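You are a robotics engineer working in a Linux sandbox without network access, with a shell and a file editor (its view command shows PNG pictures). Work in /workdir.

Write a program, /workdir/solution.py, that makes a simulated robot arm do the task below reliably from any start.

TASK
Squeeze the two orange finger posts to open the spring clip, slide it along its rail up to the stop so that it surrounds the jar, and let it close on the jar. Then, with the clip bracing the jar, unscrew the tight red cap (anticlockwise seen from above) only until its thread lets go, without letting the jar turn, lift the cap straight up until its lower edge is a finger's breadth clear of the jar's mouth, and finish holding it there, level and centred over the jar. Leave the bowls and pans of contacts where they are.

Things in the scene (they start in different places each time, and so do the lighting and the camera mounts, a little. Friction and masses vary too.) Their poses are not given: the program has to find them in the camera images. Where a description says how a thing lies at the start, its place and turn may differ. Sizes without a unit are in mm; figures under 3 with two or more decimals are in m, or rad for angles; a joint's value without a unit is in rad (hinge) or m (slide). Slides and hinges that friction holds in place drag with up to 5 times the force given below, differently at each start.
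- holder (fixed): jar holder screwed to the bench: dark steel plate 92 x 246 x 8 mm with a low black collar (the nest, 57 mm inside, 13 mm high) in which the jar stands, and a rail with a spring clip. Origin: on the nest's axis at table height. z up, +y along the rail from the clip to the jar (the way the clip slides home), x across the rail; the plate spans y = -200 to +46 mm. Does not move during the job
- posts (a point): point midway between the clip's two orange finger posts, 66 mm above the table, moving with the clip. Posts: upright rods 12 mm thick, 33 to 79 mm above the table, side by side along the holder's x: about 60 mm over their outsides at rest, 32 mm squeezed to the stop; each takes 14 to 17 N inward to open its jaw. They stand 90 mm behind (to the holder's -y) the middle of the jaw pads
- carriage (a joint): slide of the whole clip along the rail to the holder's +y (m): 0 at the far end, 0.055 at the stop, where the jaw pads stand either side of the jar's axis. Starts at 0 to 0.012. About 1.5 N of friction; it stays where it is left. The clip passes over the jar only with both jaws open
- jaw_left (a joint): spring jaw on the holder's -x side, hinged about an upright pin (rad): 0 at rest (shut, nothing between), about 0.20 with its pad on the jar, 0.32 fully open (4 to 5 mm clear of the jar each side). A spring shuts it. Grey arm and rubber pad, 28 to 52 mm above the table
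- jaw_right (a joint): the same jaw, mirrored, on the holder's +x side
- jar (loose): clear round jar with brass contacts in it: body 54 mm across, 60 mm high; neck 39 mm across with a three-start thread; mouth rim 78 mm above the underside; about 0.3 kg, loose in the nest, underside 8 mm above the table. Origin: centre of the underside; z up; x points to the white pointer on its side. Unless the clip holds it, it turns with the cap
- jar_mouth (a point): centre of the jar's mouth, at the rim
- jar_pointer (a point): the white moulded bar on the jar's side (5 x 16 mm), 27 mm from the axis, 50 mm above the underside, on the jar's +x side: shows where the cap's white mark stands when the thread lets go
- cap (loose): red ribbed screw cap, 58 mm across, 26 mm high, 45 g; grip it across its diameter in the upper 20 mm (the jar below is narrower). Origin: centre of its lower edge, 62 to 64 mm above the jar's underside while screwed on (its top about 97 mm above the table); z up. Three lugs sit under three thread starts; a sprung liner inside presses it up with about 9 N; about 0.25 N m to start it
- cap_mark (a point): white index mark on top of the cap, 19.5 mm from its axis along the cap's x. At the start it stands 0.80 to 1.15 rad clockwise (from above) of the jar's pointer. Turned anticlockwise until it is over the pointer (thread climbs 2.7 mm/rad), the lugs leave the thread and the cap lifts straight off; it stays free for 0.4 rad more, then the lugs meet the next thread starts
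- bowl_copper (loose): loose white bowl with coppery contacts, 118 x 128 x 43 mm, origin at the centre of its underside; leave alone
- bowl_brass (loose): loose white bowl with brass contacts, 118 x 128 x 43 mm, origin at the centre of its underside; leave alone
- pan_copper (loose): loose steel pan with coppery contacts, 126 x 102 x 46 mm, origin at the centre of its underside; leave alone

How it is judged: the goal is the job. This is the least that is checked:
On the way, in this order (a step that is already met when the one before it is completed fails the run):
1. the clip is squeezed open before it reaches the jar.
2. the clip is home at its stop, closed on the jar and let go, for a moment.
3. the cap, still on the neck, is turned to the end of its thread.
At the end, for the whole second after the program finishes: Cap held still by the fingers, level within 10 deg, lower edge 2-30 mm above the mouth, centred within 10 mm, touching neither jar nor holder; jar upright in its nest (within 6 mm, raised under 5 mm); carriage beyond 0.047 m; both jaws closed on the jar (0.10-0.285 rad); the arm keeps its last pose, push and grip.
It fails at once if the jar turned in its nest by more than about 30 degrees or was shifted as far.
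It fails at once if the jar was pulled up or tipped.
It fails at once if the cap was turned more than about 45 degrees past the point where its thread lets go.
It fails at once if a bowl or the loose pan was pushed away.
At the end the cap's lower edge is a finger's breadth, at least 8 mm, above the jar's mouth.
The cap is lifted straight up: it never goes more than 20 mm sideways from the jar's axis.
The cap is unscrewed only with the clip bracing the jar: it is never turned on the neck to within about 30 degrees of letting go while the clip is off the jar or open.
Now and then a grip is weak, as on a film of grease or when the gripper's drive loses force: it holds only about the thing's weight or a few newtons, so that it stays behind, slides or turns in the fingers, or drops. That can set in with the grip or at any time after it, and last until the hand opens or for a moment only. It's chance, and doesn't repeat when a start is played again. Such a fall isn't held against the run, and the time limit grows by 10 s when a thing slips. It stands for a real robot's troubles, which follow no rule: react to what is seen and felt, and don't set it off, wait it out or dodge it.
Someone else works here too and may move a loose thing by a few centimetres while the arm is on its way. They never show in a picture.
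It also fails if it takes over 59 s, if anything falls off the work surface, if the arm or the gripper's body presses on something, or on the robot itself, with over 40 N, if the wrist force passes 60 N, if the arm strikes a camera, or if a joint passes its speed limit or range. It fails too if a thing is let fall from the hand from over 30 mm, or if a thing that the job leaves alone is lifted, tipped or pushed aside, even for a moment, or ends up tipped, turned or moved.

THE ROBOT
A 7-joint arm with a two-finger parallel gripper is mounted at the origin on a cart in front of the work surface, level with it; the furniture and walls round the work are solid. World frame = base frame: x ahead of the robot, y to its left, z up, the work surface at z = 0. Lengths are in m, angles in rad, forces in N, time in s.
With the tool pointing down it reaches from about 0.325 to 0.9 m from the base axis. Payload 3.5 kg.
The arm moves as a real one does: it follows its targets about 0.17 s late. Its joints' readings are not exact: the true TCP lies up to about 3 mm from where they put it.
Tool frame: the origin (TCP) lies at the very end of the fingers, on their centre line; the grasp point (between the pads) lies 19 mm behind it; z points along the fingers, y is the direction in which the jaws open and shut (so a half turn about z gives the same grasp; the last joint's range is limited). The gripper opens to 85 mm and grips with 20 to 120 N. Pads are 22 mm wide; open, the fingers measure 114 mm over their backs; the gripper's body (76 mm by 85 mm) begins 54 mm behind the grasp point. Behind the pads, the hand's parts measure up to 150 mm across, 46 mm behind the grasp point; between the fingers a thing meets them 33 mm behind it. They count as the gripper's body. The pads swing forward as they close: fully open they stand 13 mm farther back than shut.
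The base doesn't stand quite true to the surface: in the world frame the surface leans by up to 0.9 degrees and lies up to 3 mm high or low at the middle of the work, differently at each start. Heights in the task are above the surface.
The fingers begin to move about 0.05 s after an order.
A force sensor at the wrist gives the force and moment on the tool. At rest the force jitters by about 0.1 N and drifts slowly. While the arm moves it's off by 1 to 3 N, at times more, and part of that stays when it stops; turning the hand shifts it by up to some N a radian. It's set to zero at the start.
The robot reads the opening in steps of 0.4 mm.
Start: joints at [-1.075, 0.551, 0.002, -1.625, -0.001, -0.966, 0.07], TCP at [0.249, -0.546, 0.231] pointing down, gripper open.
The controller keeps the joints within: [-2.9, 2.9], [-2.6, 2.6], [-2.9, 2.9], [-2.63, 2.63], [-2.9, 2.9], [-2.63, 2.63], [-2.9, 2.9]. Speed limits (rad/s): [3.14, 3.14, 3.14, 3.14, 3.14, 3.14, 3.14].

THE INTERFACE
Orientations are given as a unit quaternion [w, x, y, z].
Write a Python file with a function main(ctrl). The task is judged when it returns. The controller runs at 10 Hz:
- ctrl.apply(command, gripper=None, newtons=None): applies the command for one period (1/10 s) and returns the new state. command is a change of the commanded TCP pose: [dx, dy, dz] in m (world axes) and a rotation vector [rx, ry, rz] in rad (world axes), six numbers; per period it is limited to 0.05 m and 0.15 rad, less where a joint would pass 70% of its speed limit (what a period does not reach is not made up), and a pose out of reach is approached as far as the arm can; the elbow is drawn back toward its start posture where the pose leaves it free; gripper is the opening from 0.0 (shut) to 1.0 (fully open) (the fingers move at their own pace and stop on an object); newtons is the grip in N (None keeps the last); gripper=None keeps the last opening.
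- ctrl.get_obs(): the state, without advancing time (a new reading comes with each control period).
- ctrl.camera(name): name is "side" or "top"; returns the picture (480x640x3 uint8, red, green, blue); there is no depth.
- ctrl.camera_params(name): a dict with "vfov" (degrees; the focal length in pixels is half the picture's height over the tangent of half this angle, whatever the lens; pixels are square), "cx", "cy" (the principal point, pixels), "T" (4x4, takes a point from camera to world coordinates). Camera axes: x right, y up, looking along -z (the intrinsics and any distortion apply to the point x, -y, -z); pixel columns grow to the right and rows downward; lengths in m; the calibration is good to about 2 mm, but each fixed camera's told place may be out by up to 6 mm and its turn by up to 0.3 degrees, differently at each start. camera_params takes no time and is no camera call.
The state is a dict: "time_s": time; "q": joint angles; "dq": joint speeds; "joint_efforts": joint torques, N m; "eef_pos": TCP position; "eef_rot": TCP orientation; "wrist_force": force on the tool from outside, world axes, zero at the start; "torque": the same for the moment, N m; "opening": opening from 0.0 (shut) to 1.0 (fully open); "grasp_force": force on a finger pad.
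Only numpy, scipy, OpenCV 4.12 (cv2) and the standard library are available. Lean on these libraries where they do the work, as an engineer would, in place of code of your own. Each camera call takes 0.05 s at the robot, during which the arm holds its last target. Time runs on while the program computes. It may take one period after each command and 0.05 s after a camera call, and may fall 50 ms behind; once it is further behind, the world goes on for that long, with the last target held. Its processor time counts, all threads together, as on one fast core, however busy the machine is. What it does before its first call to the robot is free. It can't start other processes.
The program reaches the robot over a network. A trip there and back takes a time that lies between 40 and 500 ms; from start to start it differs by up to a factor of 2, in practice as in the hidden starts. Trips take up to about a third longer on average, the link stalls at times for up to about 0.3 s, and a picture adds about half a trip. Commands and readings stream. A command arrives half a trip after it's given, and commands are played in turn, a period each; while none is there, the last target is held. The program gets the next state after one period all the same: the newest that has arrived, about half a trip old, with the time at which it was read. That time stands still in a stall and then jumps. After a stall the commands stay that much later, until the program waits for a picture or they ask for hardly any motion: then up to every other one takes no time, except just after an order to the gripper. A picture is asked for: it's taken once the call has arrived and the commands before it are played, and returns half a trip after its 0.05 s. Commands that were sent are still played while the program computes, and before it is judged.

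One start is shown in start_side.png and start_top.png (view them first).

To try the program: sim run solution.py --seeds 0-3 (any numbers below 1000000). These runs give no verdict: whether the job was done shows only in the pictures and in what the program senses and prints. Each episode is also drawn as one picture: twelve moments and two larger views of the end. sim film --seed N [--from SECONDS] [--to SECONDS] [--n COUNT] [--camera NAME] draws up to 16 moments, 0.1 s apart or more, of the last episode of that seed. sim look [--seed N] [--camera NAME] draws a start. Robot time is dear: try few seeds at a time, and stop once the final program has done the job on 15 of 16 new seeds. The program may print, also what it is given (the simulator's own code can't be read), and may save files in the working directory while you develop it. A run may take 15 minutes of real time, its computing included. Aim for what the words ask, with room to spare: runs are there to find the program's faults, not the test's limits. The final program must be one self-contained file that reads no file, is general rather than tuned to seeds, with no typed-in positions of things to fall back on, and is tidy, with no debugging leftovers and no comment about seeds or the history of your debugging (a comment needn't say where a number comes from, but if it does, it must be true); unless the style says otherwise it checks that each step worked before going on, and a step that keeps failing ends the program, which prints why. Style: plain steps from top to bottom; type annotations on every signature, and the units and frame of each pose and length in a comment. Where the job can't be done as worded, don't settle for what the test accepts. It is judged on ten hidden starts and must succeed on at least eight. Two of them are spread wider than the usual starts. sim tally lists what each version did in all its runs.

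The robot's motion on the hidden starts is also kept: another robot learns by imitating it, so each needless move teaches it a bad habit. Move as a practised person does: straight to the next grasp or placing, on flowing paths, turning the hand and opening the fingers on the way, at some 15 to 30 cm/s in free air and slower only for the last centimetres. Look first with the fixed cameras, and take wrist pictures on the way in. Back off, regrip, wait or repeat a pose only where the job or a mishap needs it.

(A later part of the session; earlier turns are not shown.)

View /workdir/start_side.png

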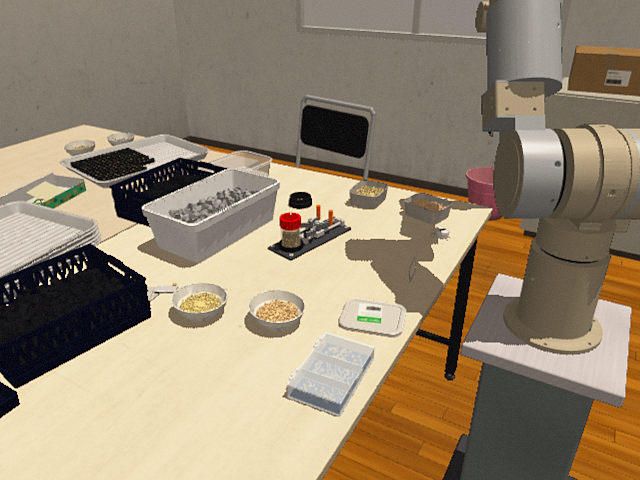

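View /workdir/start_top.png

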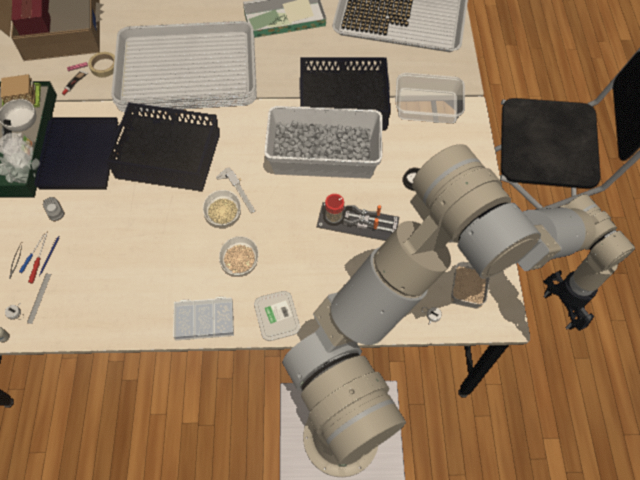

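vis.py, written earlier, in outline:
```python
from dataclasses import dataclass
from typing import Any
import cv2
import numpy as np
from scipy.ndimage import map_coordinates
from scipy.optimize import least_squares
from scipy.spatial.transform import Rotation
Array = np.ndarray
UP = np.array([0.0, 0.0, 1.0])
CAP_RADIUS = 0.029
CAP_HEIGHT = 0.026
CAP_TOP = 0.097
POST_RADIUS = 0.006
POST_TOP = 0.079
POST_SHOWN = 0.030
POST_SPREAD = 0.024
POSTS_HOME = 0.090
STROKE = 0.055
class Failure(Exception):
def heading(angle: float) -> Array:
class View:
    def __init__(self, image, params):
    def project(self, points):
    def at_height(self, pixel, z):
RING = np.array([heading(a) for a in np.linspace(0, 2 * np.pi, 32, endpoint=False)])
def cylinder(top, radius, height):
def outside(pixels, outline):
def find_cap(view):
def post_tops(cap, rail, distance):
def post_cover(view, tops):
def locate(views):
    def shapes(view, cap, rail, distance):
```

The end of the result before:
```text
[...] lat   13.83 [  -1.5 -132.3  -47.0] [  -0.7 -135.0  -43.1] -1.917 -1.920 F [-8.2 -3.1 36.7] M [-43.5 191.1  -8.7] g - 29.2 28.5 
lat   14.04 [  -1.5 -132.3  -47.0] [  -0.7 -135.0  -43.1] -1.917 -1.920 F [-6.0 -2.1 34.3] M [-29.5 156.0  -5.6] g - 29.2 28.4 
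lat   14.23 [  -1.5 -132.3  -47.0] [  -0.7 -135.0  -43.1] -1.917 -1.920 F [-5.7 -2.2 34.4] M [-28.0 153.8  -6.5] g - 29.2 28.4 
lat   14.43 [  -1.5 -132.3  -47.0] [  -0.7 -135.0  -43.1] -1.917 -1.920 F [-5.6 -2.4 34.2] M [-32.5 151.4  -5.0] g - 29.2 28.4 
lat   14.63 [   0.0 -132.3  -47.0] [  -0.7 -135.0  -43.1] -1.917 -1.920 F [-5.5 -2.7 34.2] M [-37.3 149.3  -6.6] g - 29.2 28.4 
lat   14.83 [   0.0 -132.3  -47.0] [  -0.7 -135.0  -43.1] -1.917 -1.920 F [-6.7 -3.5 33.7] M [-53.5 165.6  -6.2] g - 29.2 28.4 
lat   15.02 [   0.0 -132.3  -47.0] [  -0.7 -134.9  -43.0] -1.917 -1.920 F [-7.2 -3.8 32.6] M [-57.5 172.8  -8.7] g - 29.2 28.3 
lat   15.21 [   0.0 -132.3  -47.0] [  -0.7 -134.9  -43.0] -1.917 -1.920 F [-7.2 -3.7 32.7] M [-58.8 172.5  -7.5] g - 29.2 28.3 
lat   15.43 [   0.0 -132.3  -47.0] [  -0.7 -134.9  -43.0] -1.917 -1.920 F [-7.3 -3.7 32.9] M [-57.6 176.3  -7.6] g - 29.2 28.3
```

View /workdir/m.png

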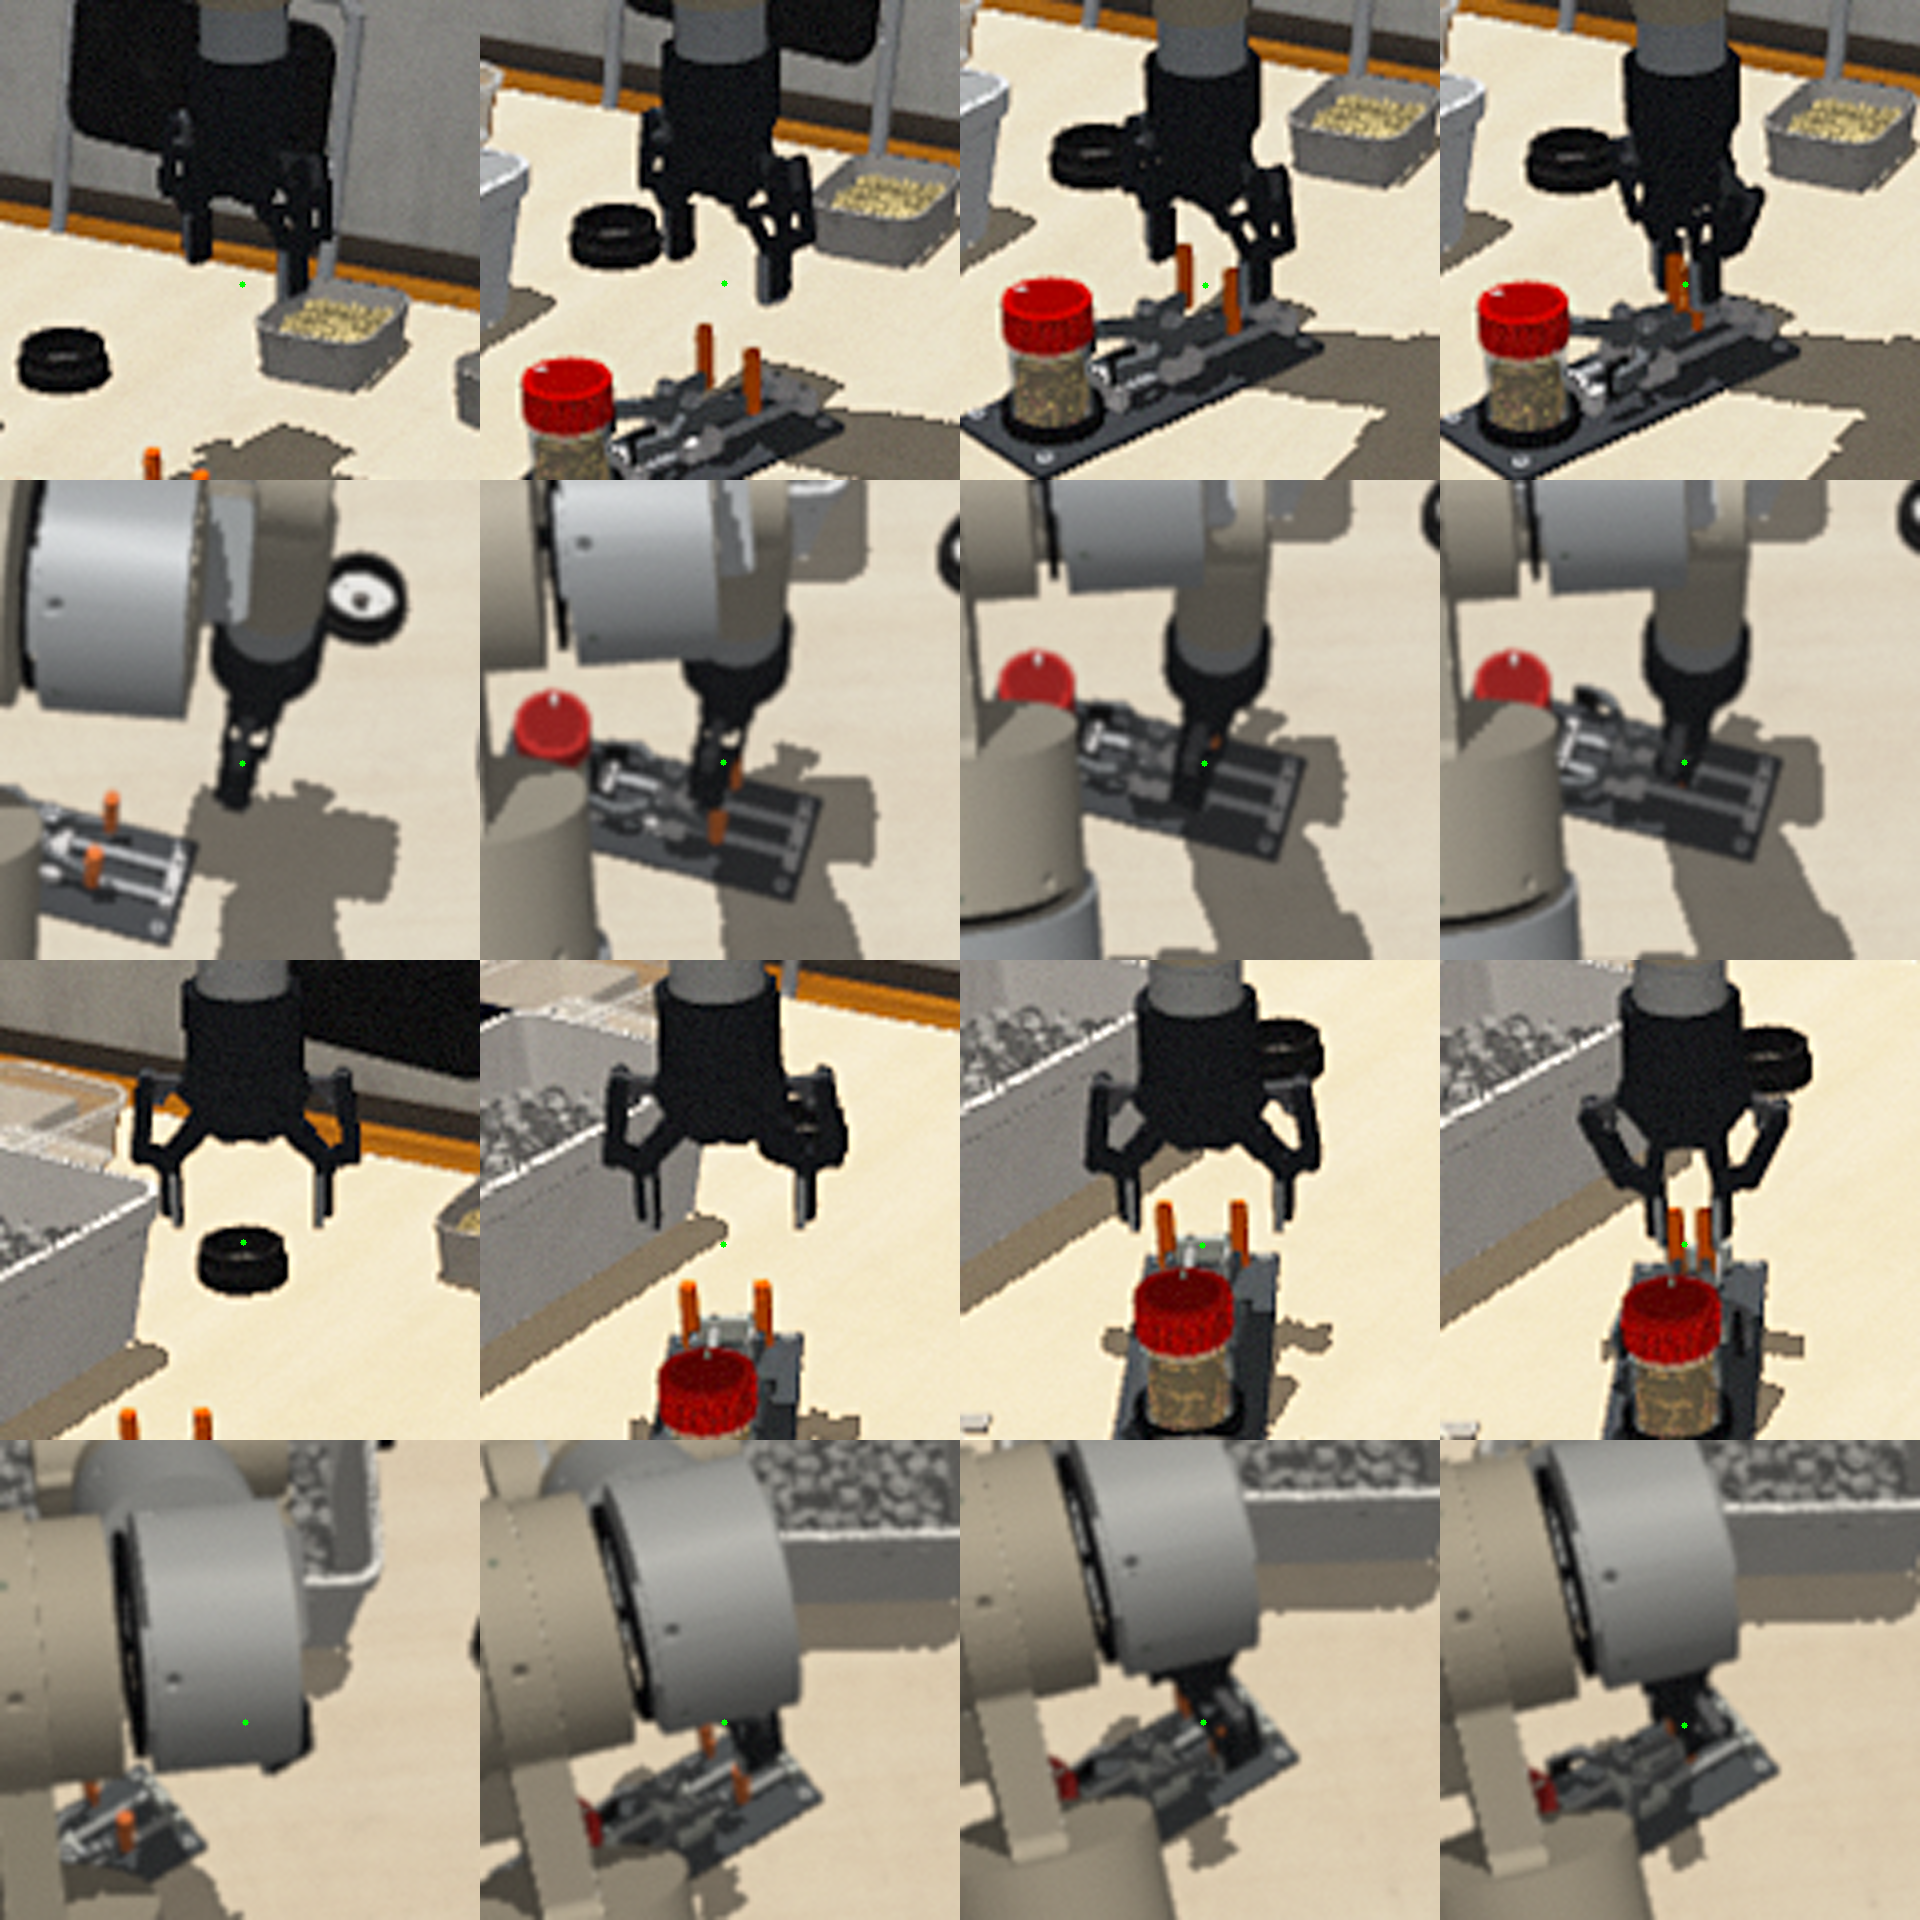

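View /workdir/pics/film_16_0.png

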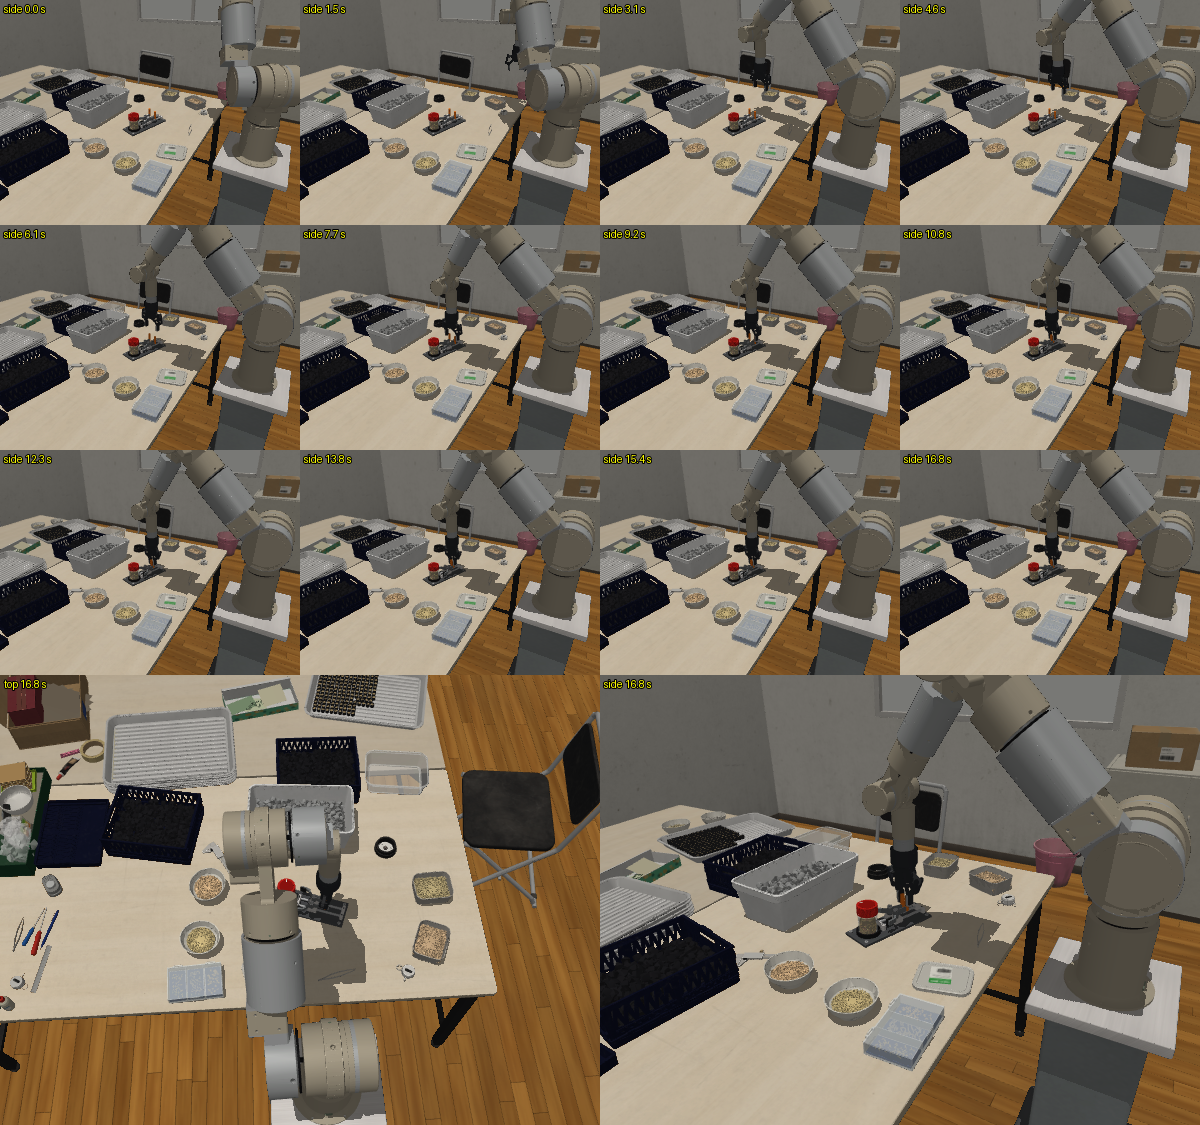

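```bash
cd /workdir; cat > pv2.py <<'E'
import pickle,glob,cv2,numpy as np
from vis import *
t=[]
for f in sorted(glob.glob('data/g_*.pkl'))[:12]:
    d=pickle.load(open(f,'rb')); im=d['top']; o=d['obs']
    V=View(im,d['top_p']); u,v=V.project(o['eef_pos']); U,W=int(u),int(v); print(u,v)
    im=cv2.copyMakeBorder(im,0,0,0,100,0)
    c=cv2.resize(im[W-50:W+30,U-30:U+50,::-1],None,fx=6,fy=6,interpolation=cv2.INTER_NEAREST)
    c=(255*(c/255.)**0.6).astype(np.uint8)
    cv2.circle(c,(int((u-U+30.5)*6),int((v-W+50.5)*6)),3,(0,255,0),-1); t.append(c)
cv2.imwrite('m.png',np.vstack([np.hstack(t[i:i+4]) for i in range(0,12,4)]))
E
python3 pv2.py
```

View /workdir/m.png

```text
555.6440394961623 289.4316994347098
556.9165431396988 308.94559018083885
550.9647449255637 295.7253662883669
552.8921240630267 298.8970119993403
548.280100956667 299.32941686326006
553.3916805386098 299.62916355516467
544.8321315163776 307.5217661193815
549.3511977400694 290.47109684704594
549.6205828250498 294.6291183147555
552.3150522550402 315.05870396784155
544.7486163548248 294.4232306881289
554.7202102995548 306.9229740920996
```

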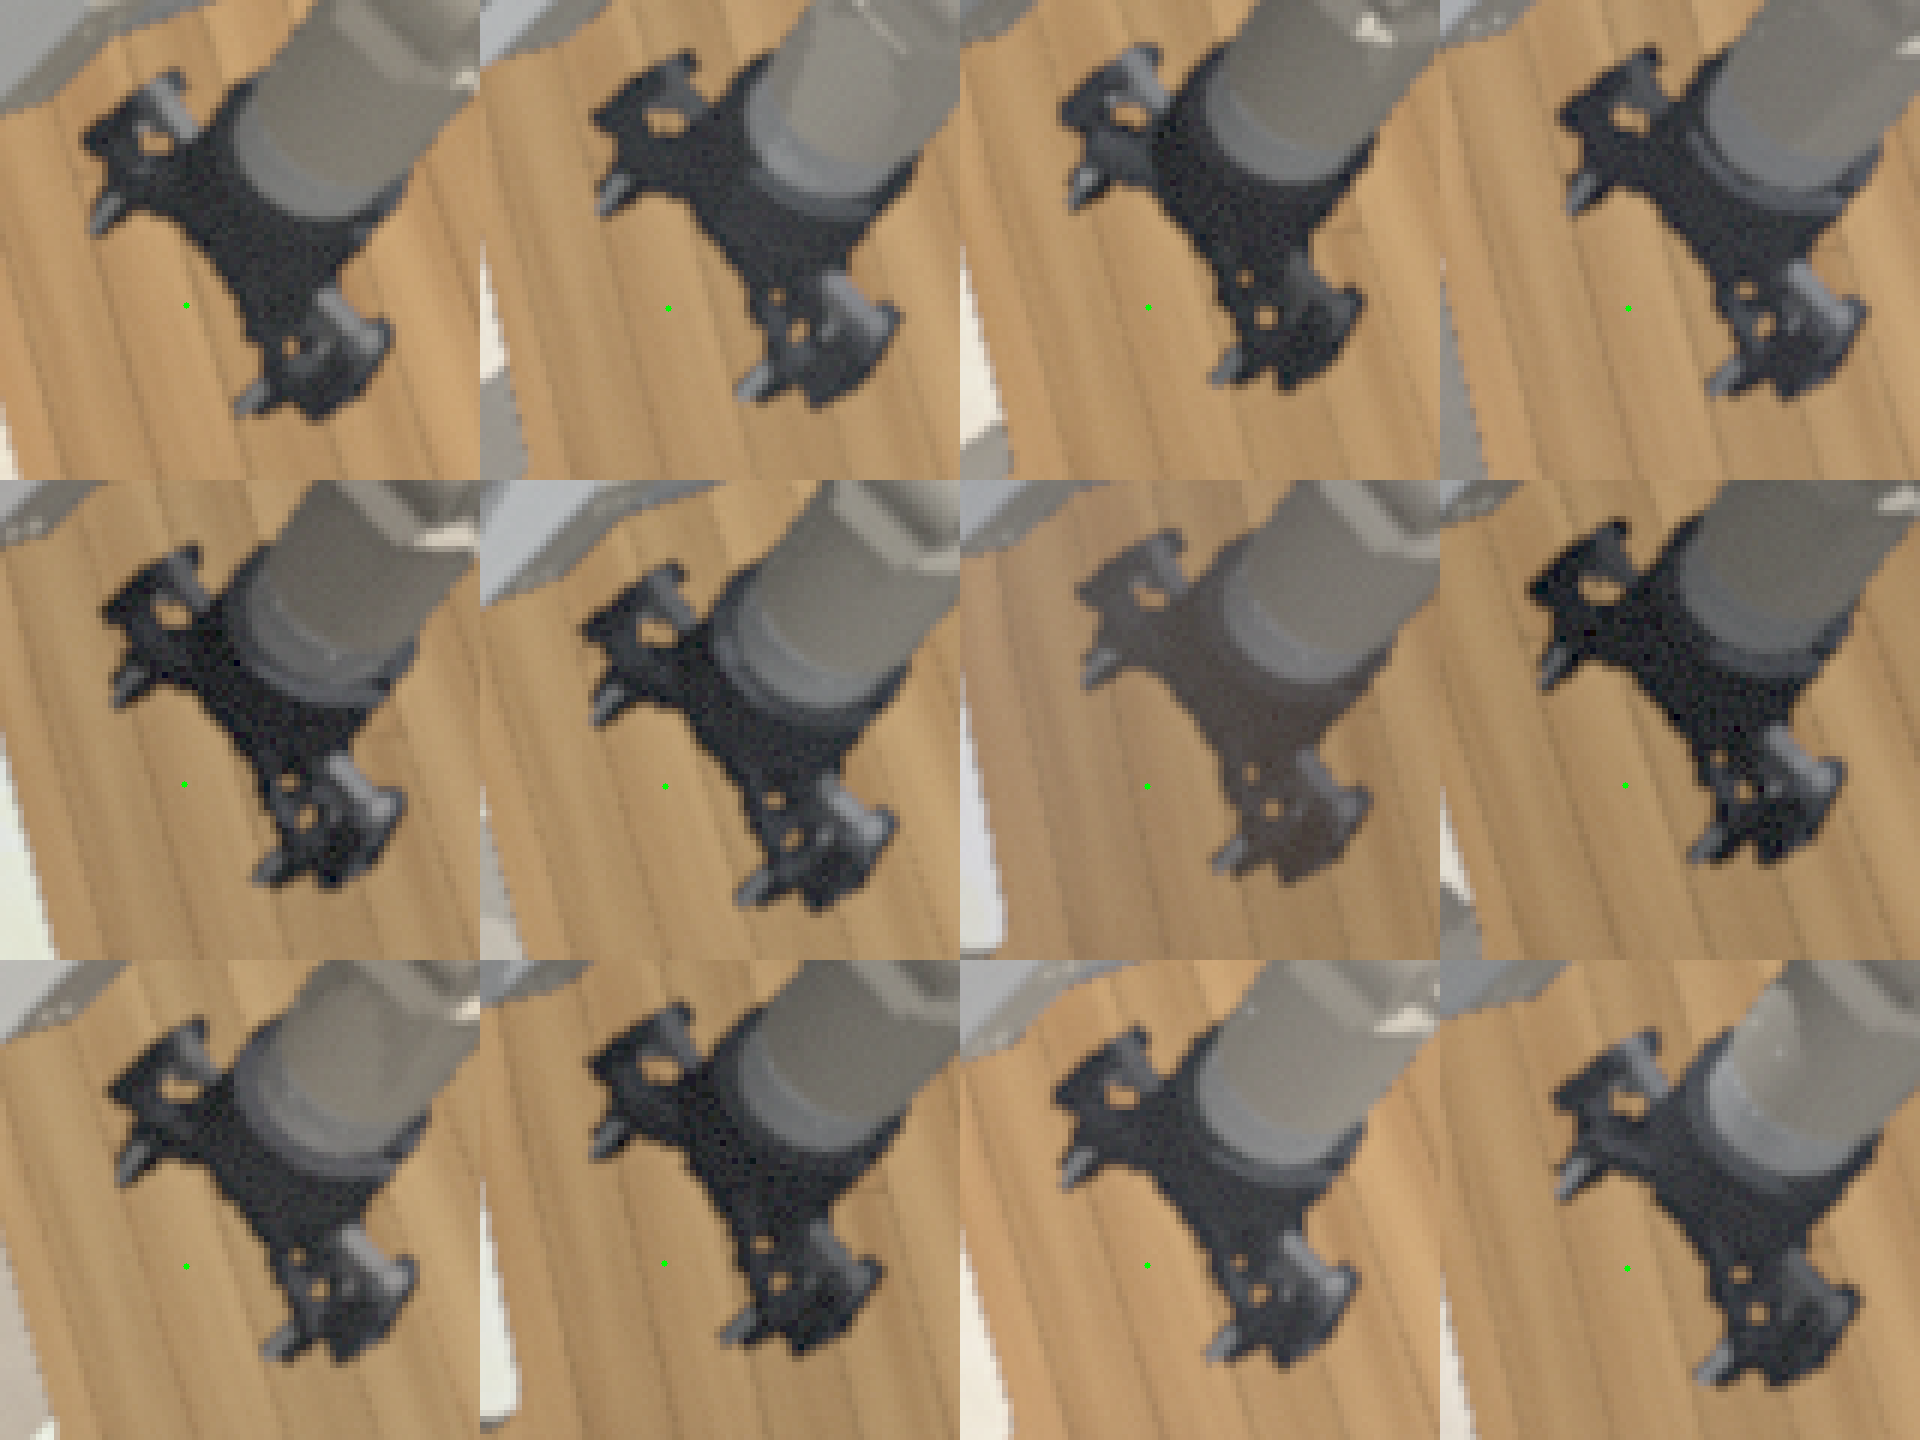

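```bash
cd /workdir; for s in $(seq 20 43); do sim look --seed $s --camera top >/dev/null; done; python3 -c "
import cv2,glob,numpy as np
fs=sorted(glob.glob('pics/look_*.png'),key=lambda f:int(f[10:-4]))[-24:]
t=[cv2.resize(cv2.imread(f),(400,300),interpolation=cv2.INTER_AREA) for f in fs]
cv2.imwrite('m2.png',np.vstack([np.hstack(t[i:i+4]) for i in range(0,24,4)]))"
cat > hand.py <<'E'
import pickle,glob
from vis import *
np.set_printoptions(precision=1,suppress=True,linewidth=200)
def parts(p):
    # each bar: two ends (half x, y centre, half y, back)
    out=[]
    def bar(hx,y0,b0,y1,b1,t):
        d=np.array([y1-y0,b1-b0]);n=np.array([-d[1],d[0]])/np.linalg.norm(d)*t/2
        for s in(1,-1):
            out.append(np.array([[x,s*(y+k*n[0]),-(b+k*n[1])] for x in(-hx,hx) for y,b in((y0,b0),(y1,b1)) for k in(-1,1)])/1e3)
    bar(11,46,13,46,52,7)
    bar(*p[0:6]);bar(*p[6:12]);bar(*p[12:18]);bar(*p[18:24])
    out.append(np.vstack([RING*p[24]-UP*p[25],RING*p[26]-UP*150])/1e3)
    return out
p0=np.array([9,52,25,52,58,8, 15,62,55,60,108,11, 18,50,56,14,92,11, 10,62,102,25,102,11, 36,82,38.])
S=[]
for f in sorted(glob.glob('data/g_*.pkl')):
    d=pickle.load(open(f,'rb')); S.append(('top',View(d['top'],d['top_p']),d['obs']))
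for f in sorted(glob.glob('data/p_*.pkl'))[:2]:
    for tag,n,im,p,o in pickle.load(open(f,'rb'))['pics']:
        if n=='side' and tag in('above','down'): S.append((n,View(im,p),o))
def world(o,P): return Rotation.from_quat(o['eef_rot'],scalar_first=True).apply(P)+o['eef_pos']
def sd(V,o,p,px):
    r=[]
    for P in parts(p):
        h=cv2.convexHull(V.project(world(o,P)).astype(np.float32))[:,0].astype(float)
        e=np.roll(h,-1,0)-h; n=np.c_[e[:,1],-e[:,0]]/np.linalg.norm(e,axis=1)[:,None]
        r.append((px@n.T-(h*n).sum(1)).max(1))
    return np.min(r,0)
data=[]
for n,V,o in S:
    c=V.project(o['eef_pos']).astype(int); u,v=np.meshgrid(np.arange(c[0]-45,min(c[0]+50,640)),np.arange(c[1]-60,c[1]+25)); px=np.c_[u.ravel(),v.ravel()]
    d=sd(V,o,p0,px); top=V.project(world(o,np.vstack([RING*.042-UP*.135,RING*.045-UP*.3])))
    px=px[(d<6)&(outside(px,top)>2)]
    R=V.image[px[:,1],px[:,0],0].astype(float); lo,hi=np.percentile(R,[15,80])
    data.append((px,np.clip((hi-R)/(hi-lo)*2-0.5,0,1)))
def res(p,i,s):
    n,V,o=S[i]; px,y=data[i]; return (0.5-0.5*np.tanh(sd(V,o,p,px-s)/0.7)-y)*(1.5 if n=='side' else 1)
p=p0.copy(); sh=np.zeros((len(S),2))
for it in range(4):
    for i in range(len(S)): sh[i]=least_squares(lambda s:res(p,i,s),sh[i],loss='soft_l1',f_scale=.3,diff_step=None).x
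    p=least_squares(lambda q:np.concatenate([res(q,i,sh[i]) for i in range(len(S))]+[(q-p0)*0.3]),p,diff_step=1e-2,loss='soft_l1',f_scale=.3,max_nfev=8).x
    print(p, sh[:14].mean(0))
print(sh)
t=[]
for i in [0,1,2,6,14,15,16,17]:
    n,V,o=S[i]; c=V.project(o['eef_pos']).astype(int)-[40,65]
    im=cv2.resize(V.image[c[1]:c[1]+90,c[0]:c[0]+80,::-1],None,fx=6,fy=6,interpolation=0)
    for P in parts(p): cv2.polylines(im,[cv2.convexHull(((V.project(world(o,P))+sh[i]-c+.5)*6).astype(np.int32))],True,(0,255,0))
    t.append(im)
cv2.imwrite('m.png',np.vstack([np.hstack(t[:4]),np.hstack(t[4:])]))
E
time OMP_NUM_THREADS=1 python3 hand.py
```

View /workdir/m.png

View /workdir/m2.png

```text
[  8.2  48.7  13.5  54.9  58.6  12.   13.   66.4  53.7  61.6 104.1  13.4  16.8  50.6  59.5   6.7  91.7  14.1  -0.5  68.  100.7  24.1 101.4  33.6  20.3  76.2  39.4] [ 1.9 -0.5]
[  7.4  48.7  13.4  54.9  58.6  12.2  13.2  66.8  54.2  61.5 104.4  13.2  16.1  50.3  59.6   6.6  91.7  14.1  -0.1  67.6 100.6  24.  101.   33.2  19.4  76.   39.6] [ 1.6 -0.4]
[  7.   48.6  13.4  55.1  58.8  12.4  13.2  66.9  54.8  61.5 105.   13.   15.5  49.9  59.7   6.6  91.7  14.2  -0.1  67.4 100.2  23.8 100.6  32.3  18.7  75.6  39.8] [ 1.4 -0.3]
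[  6.9  48.6  13.4  55.1  58.8  12.4  13.2  67.   55.   61.5 105.2  13.   15.3  49.9  59.7   6.6  91.7  14.2  -0.   67.4 100.2  23.7 100.6  32.2  18.5  75.6  39.9] [ 1.4 -0.3]
[[-1.8  2.2]
 [ 2.2 -1.1]
 [ 0.8 -2.6]
 [ 3.8 -1.4]
 [ 1.8  1.2]
 [ 1.9  3.8]
 [ 2.3 -2. ]
 [ 0.5 -2.6]
 [ 2.8 -0. ]
 [ 0.7 -2.6]
 [ 0.1  0.6]
 [ 2.3  2.7]
 [ 0.5  0.5]
 [ 1.2 -2.3]
 [ 0.6  2.2]
 [ 0.2  2. ]
 [ 1.3 -1.2]
 [ 1.2 -2.6]]

real	0m30.376s
user	0m29.715s
sys	0m0.304s
```

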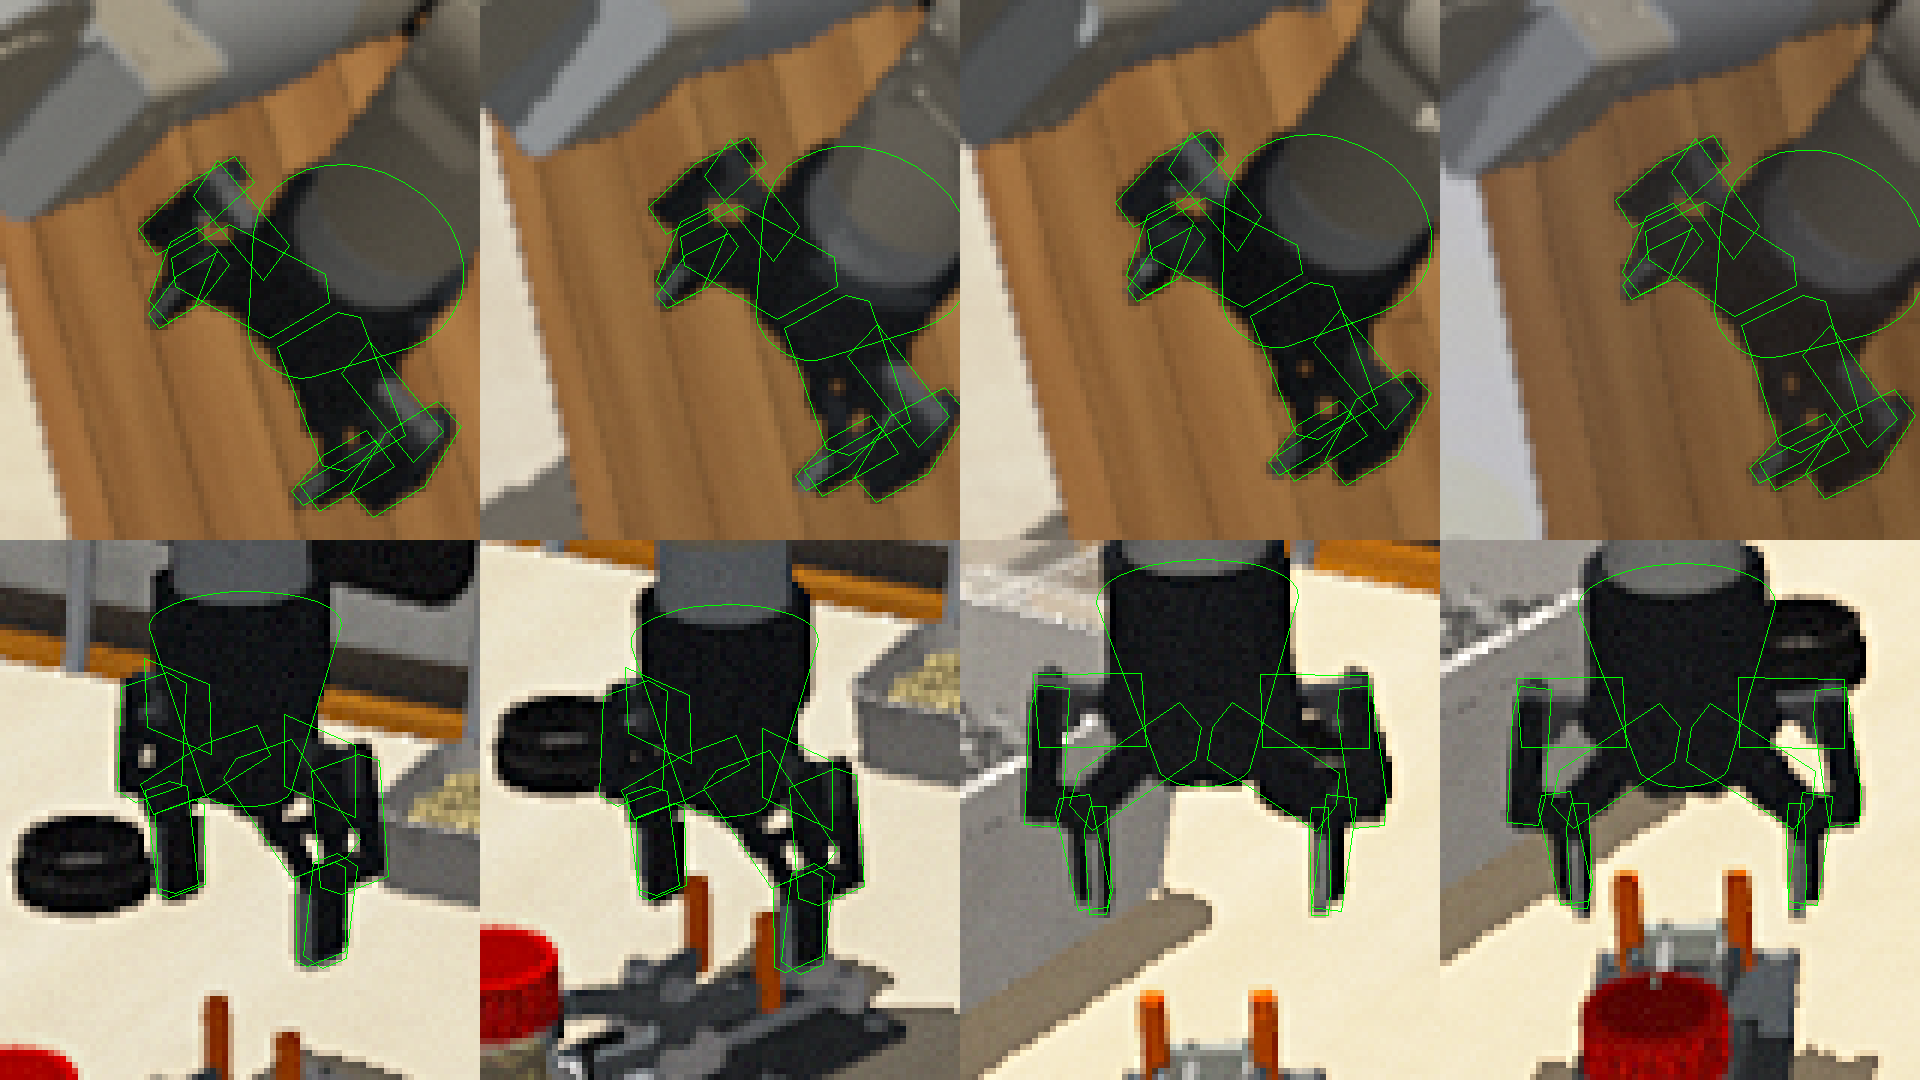

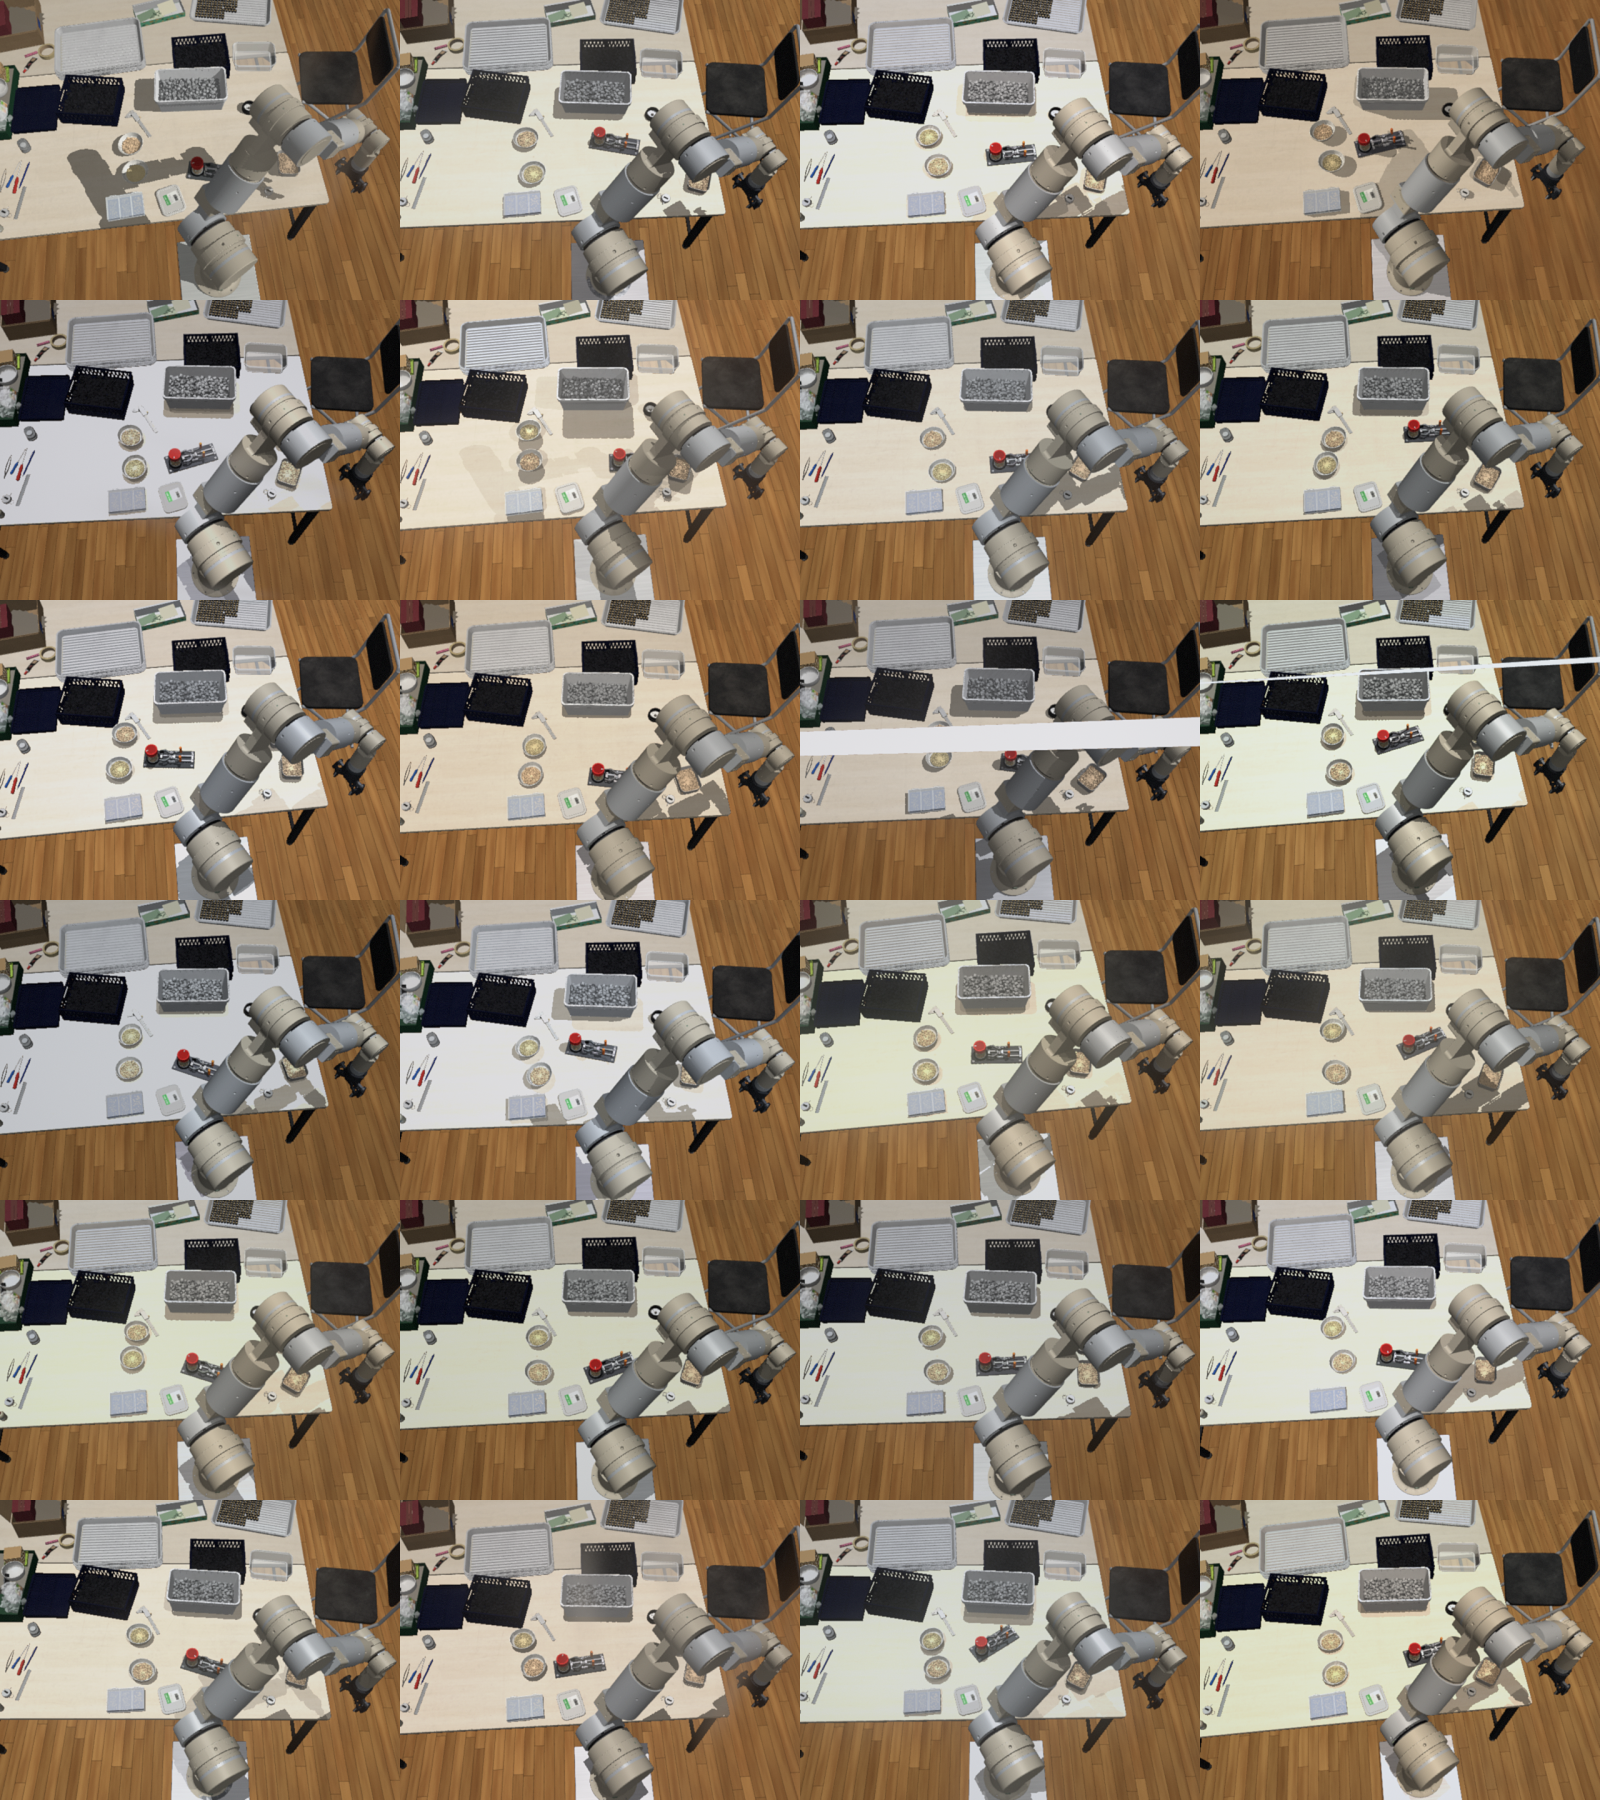

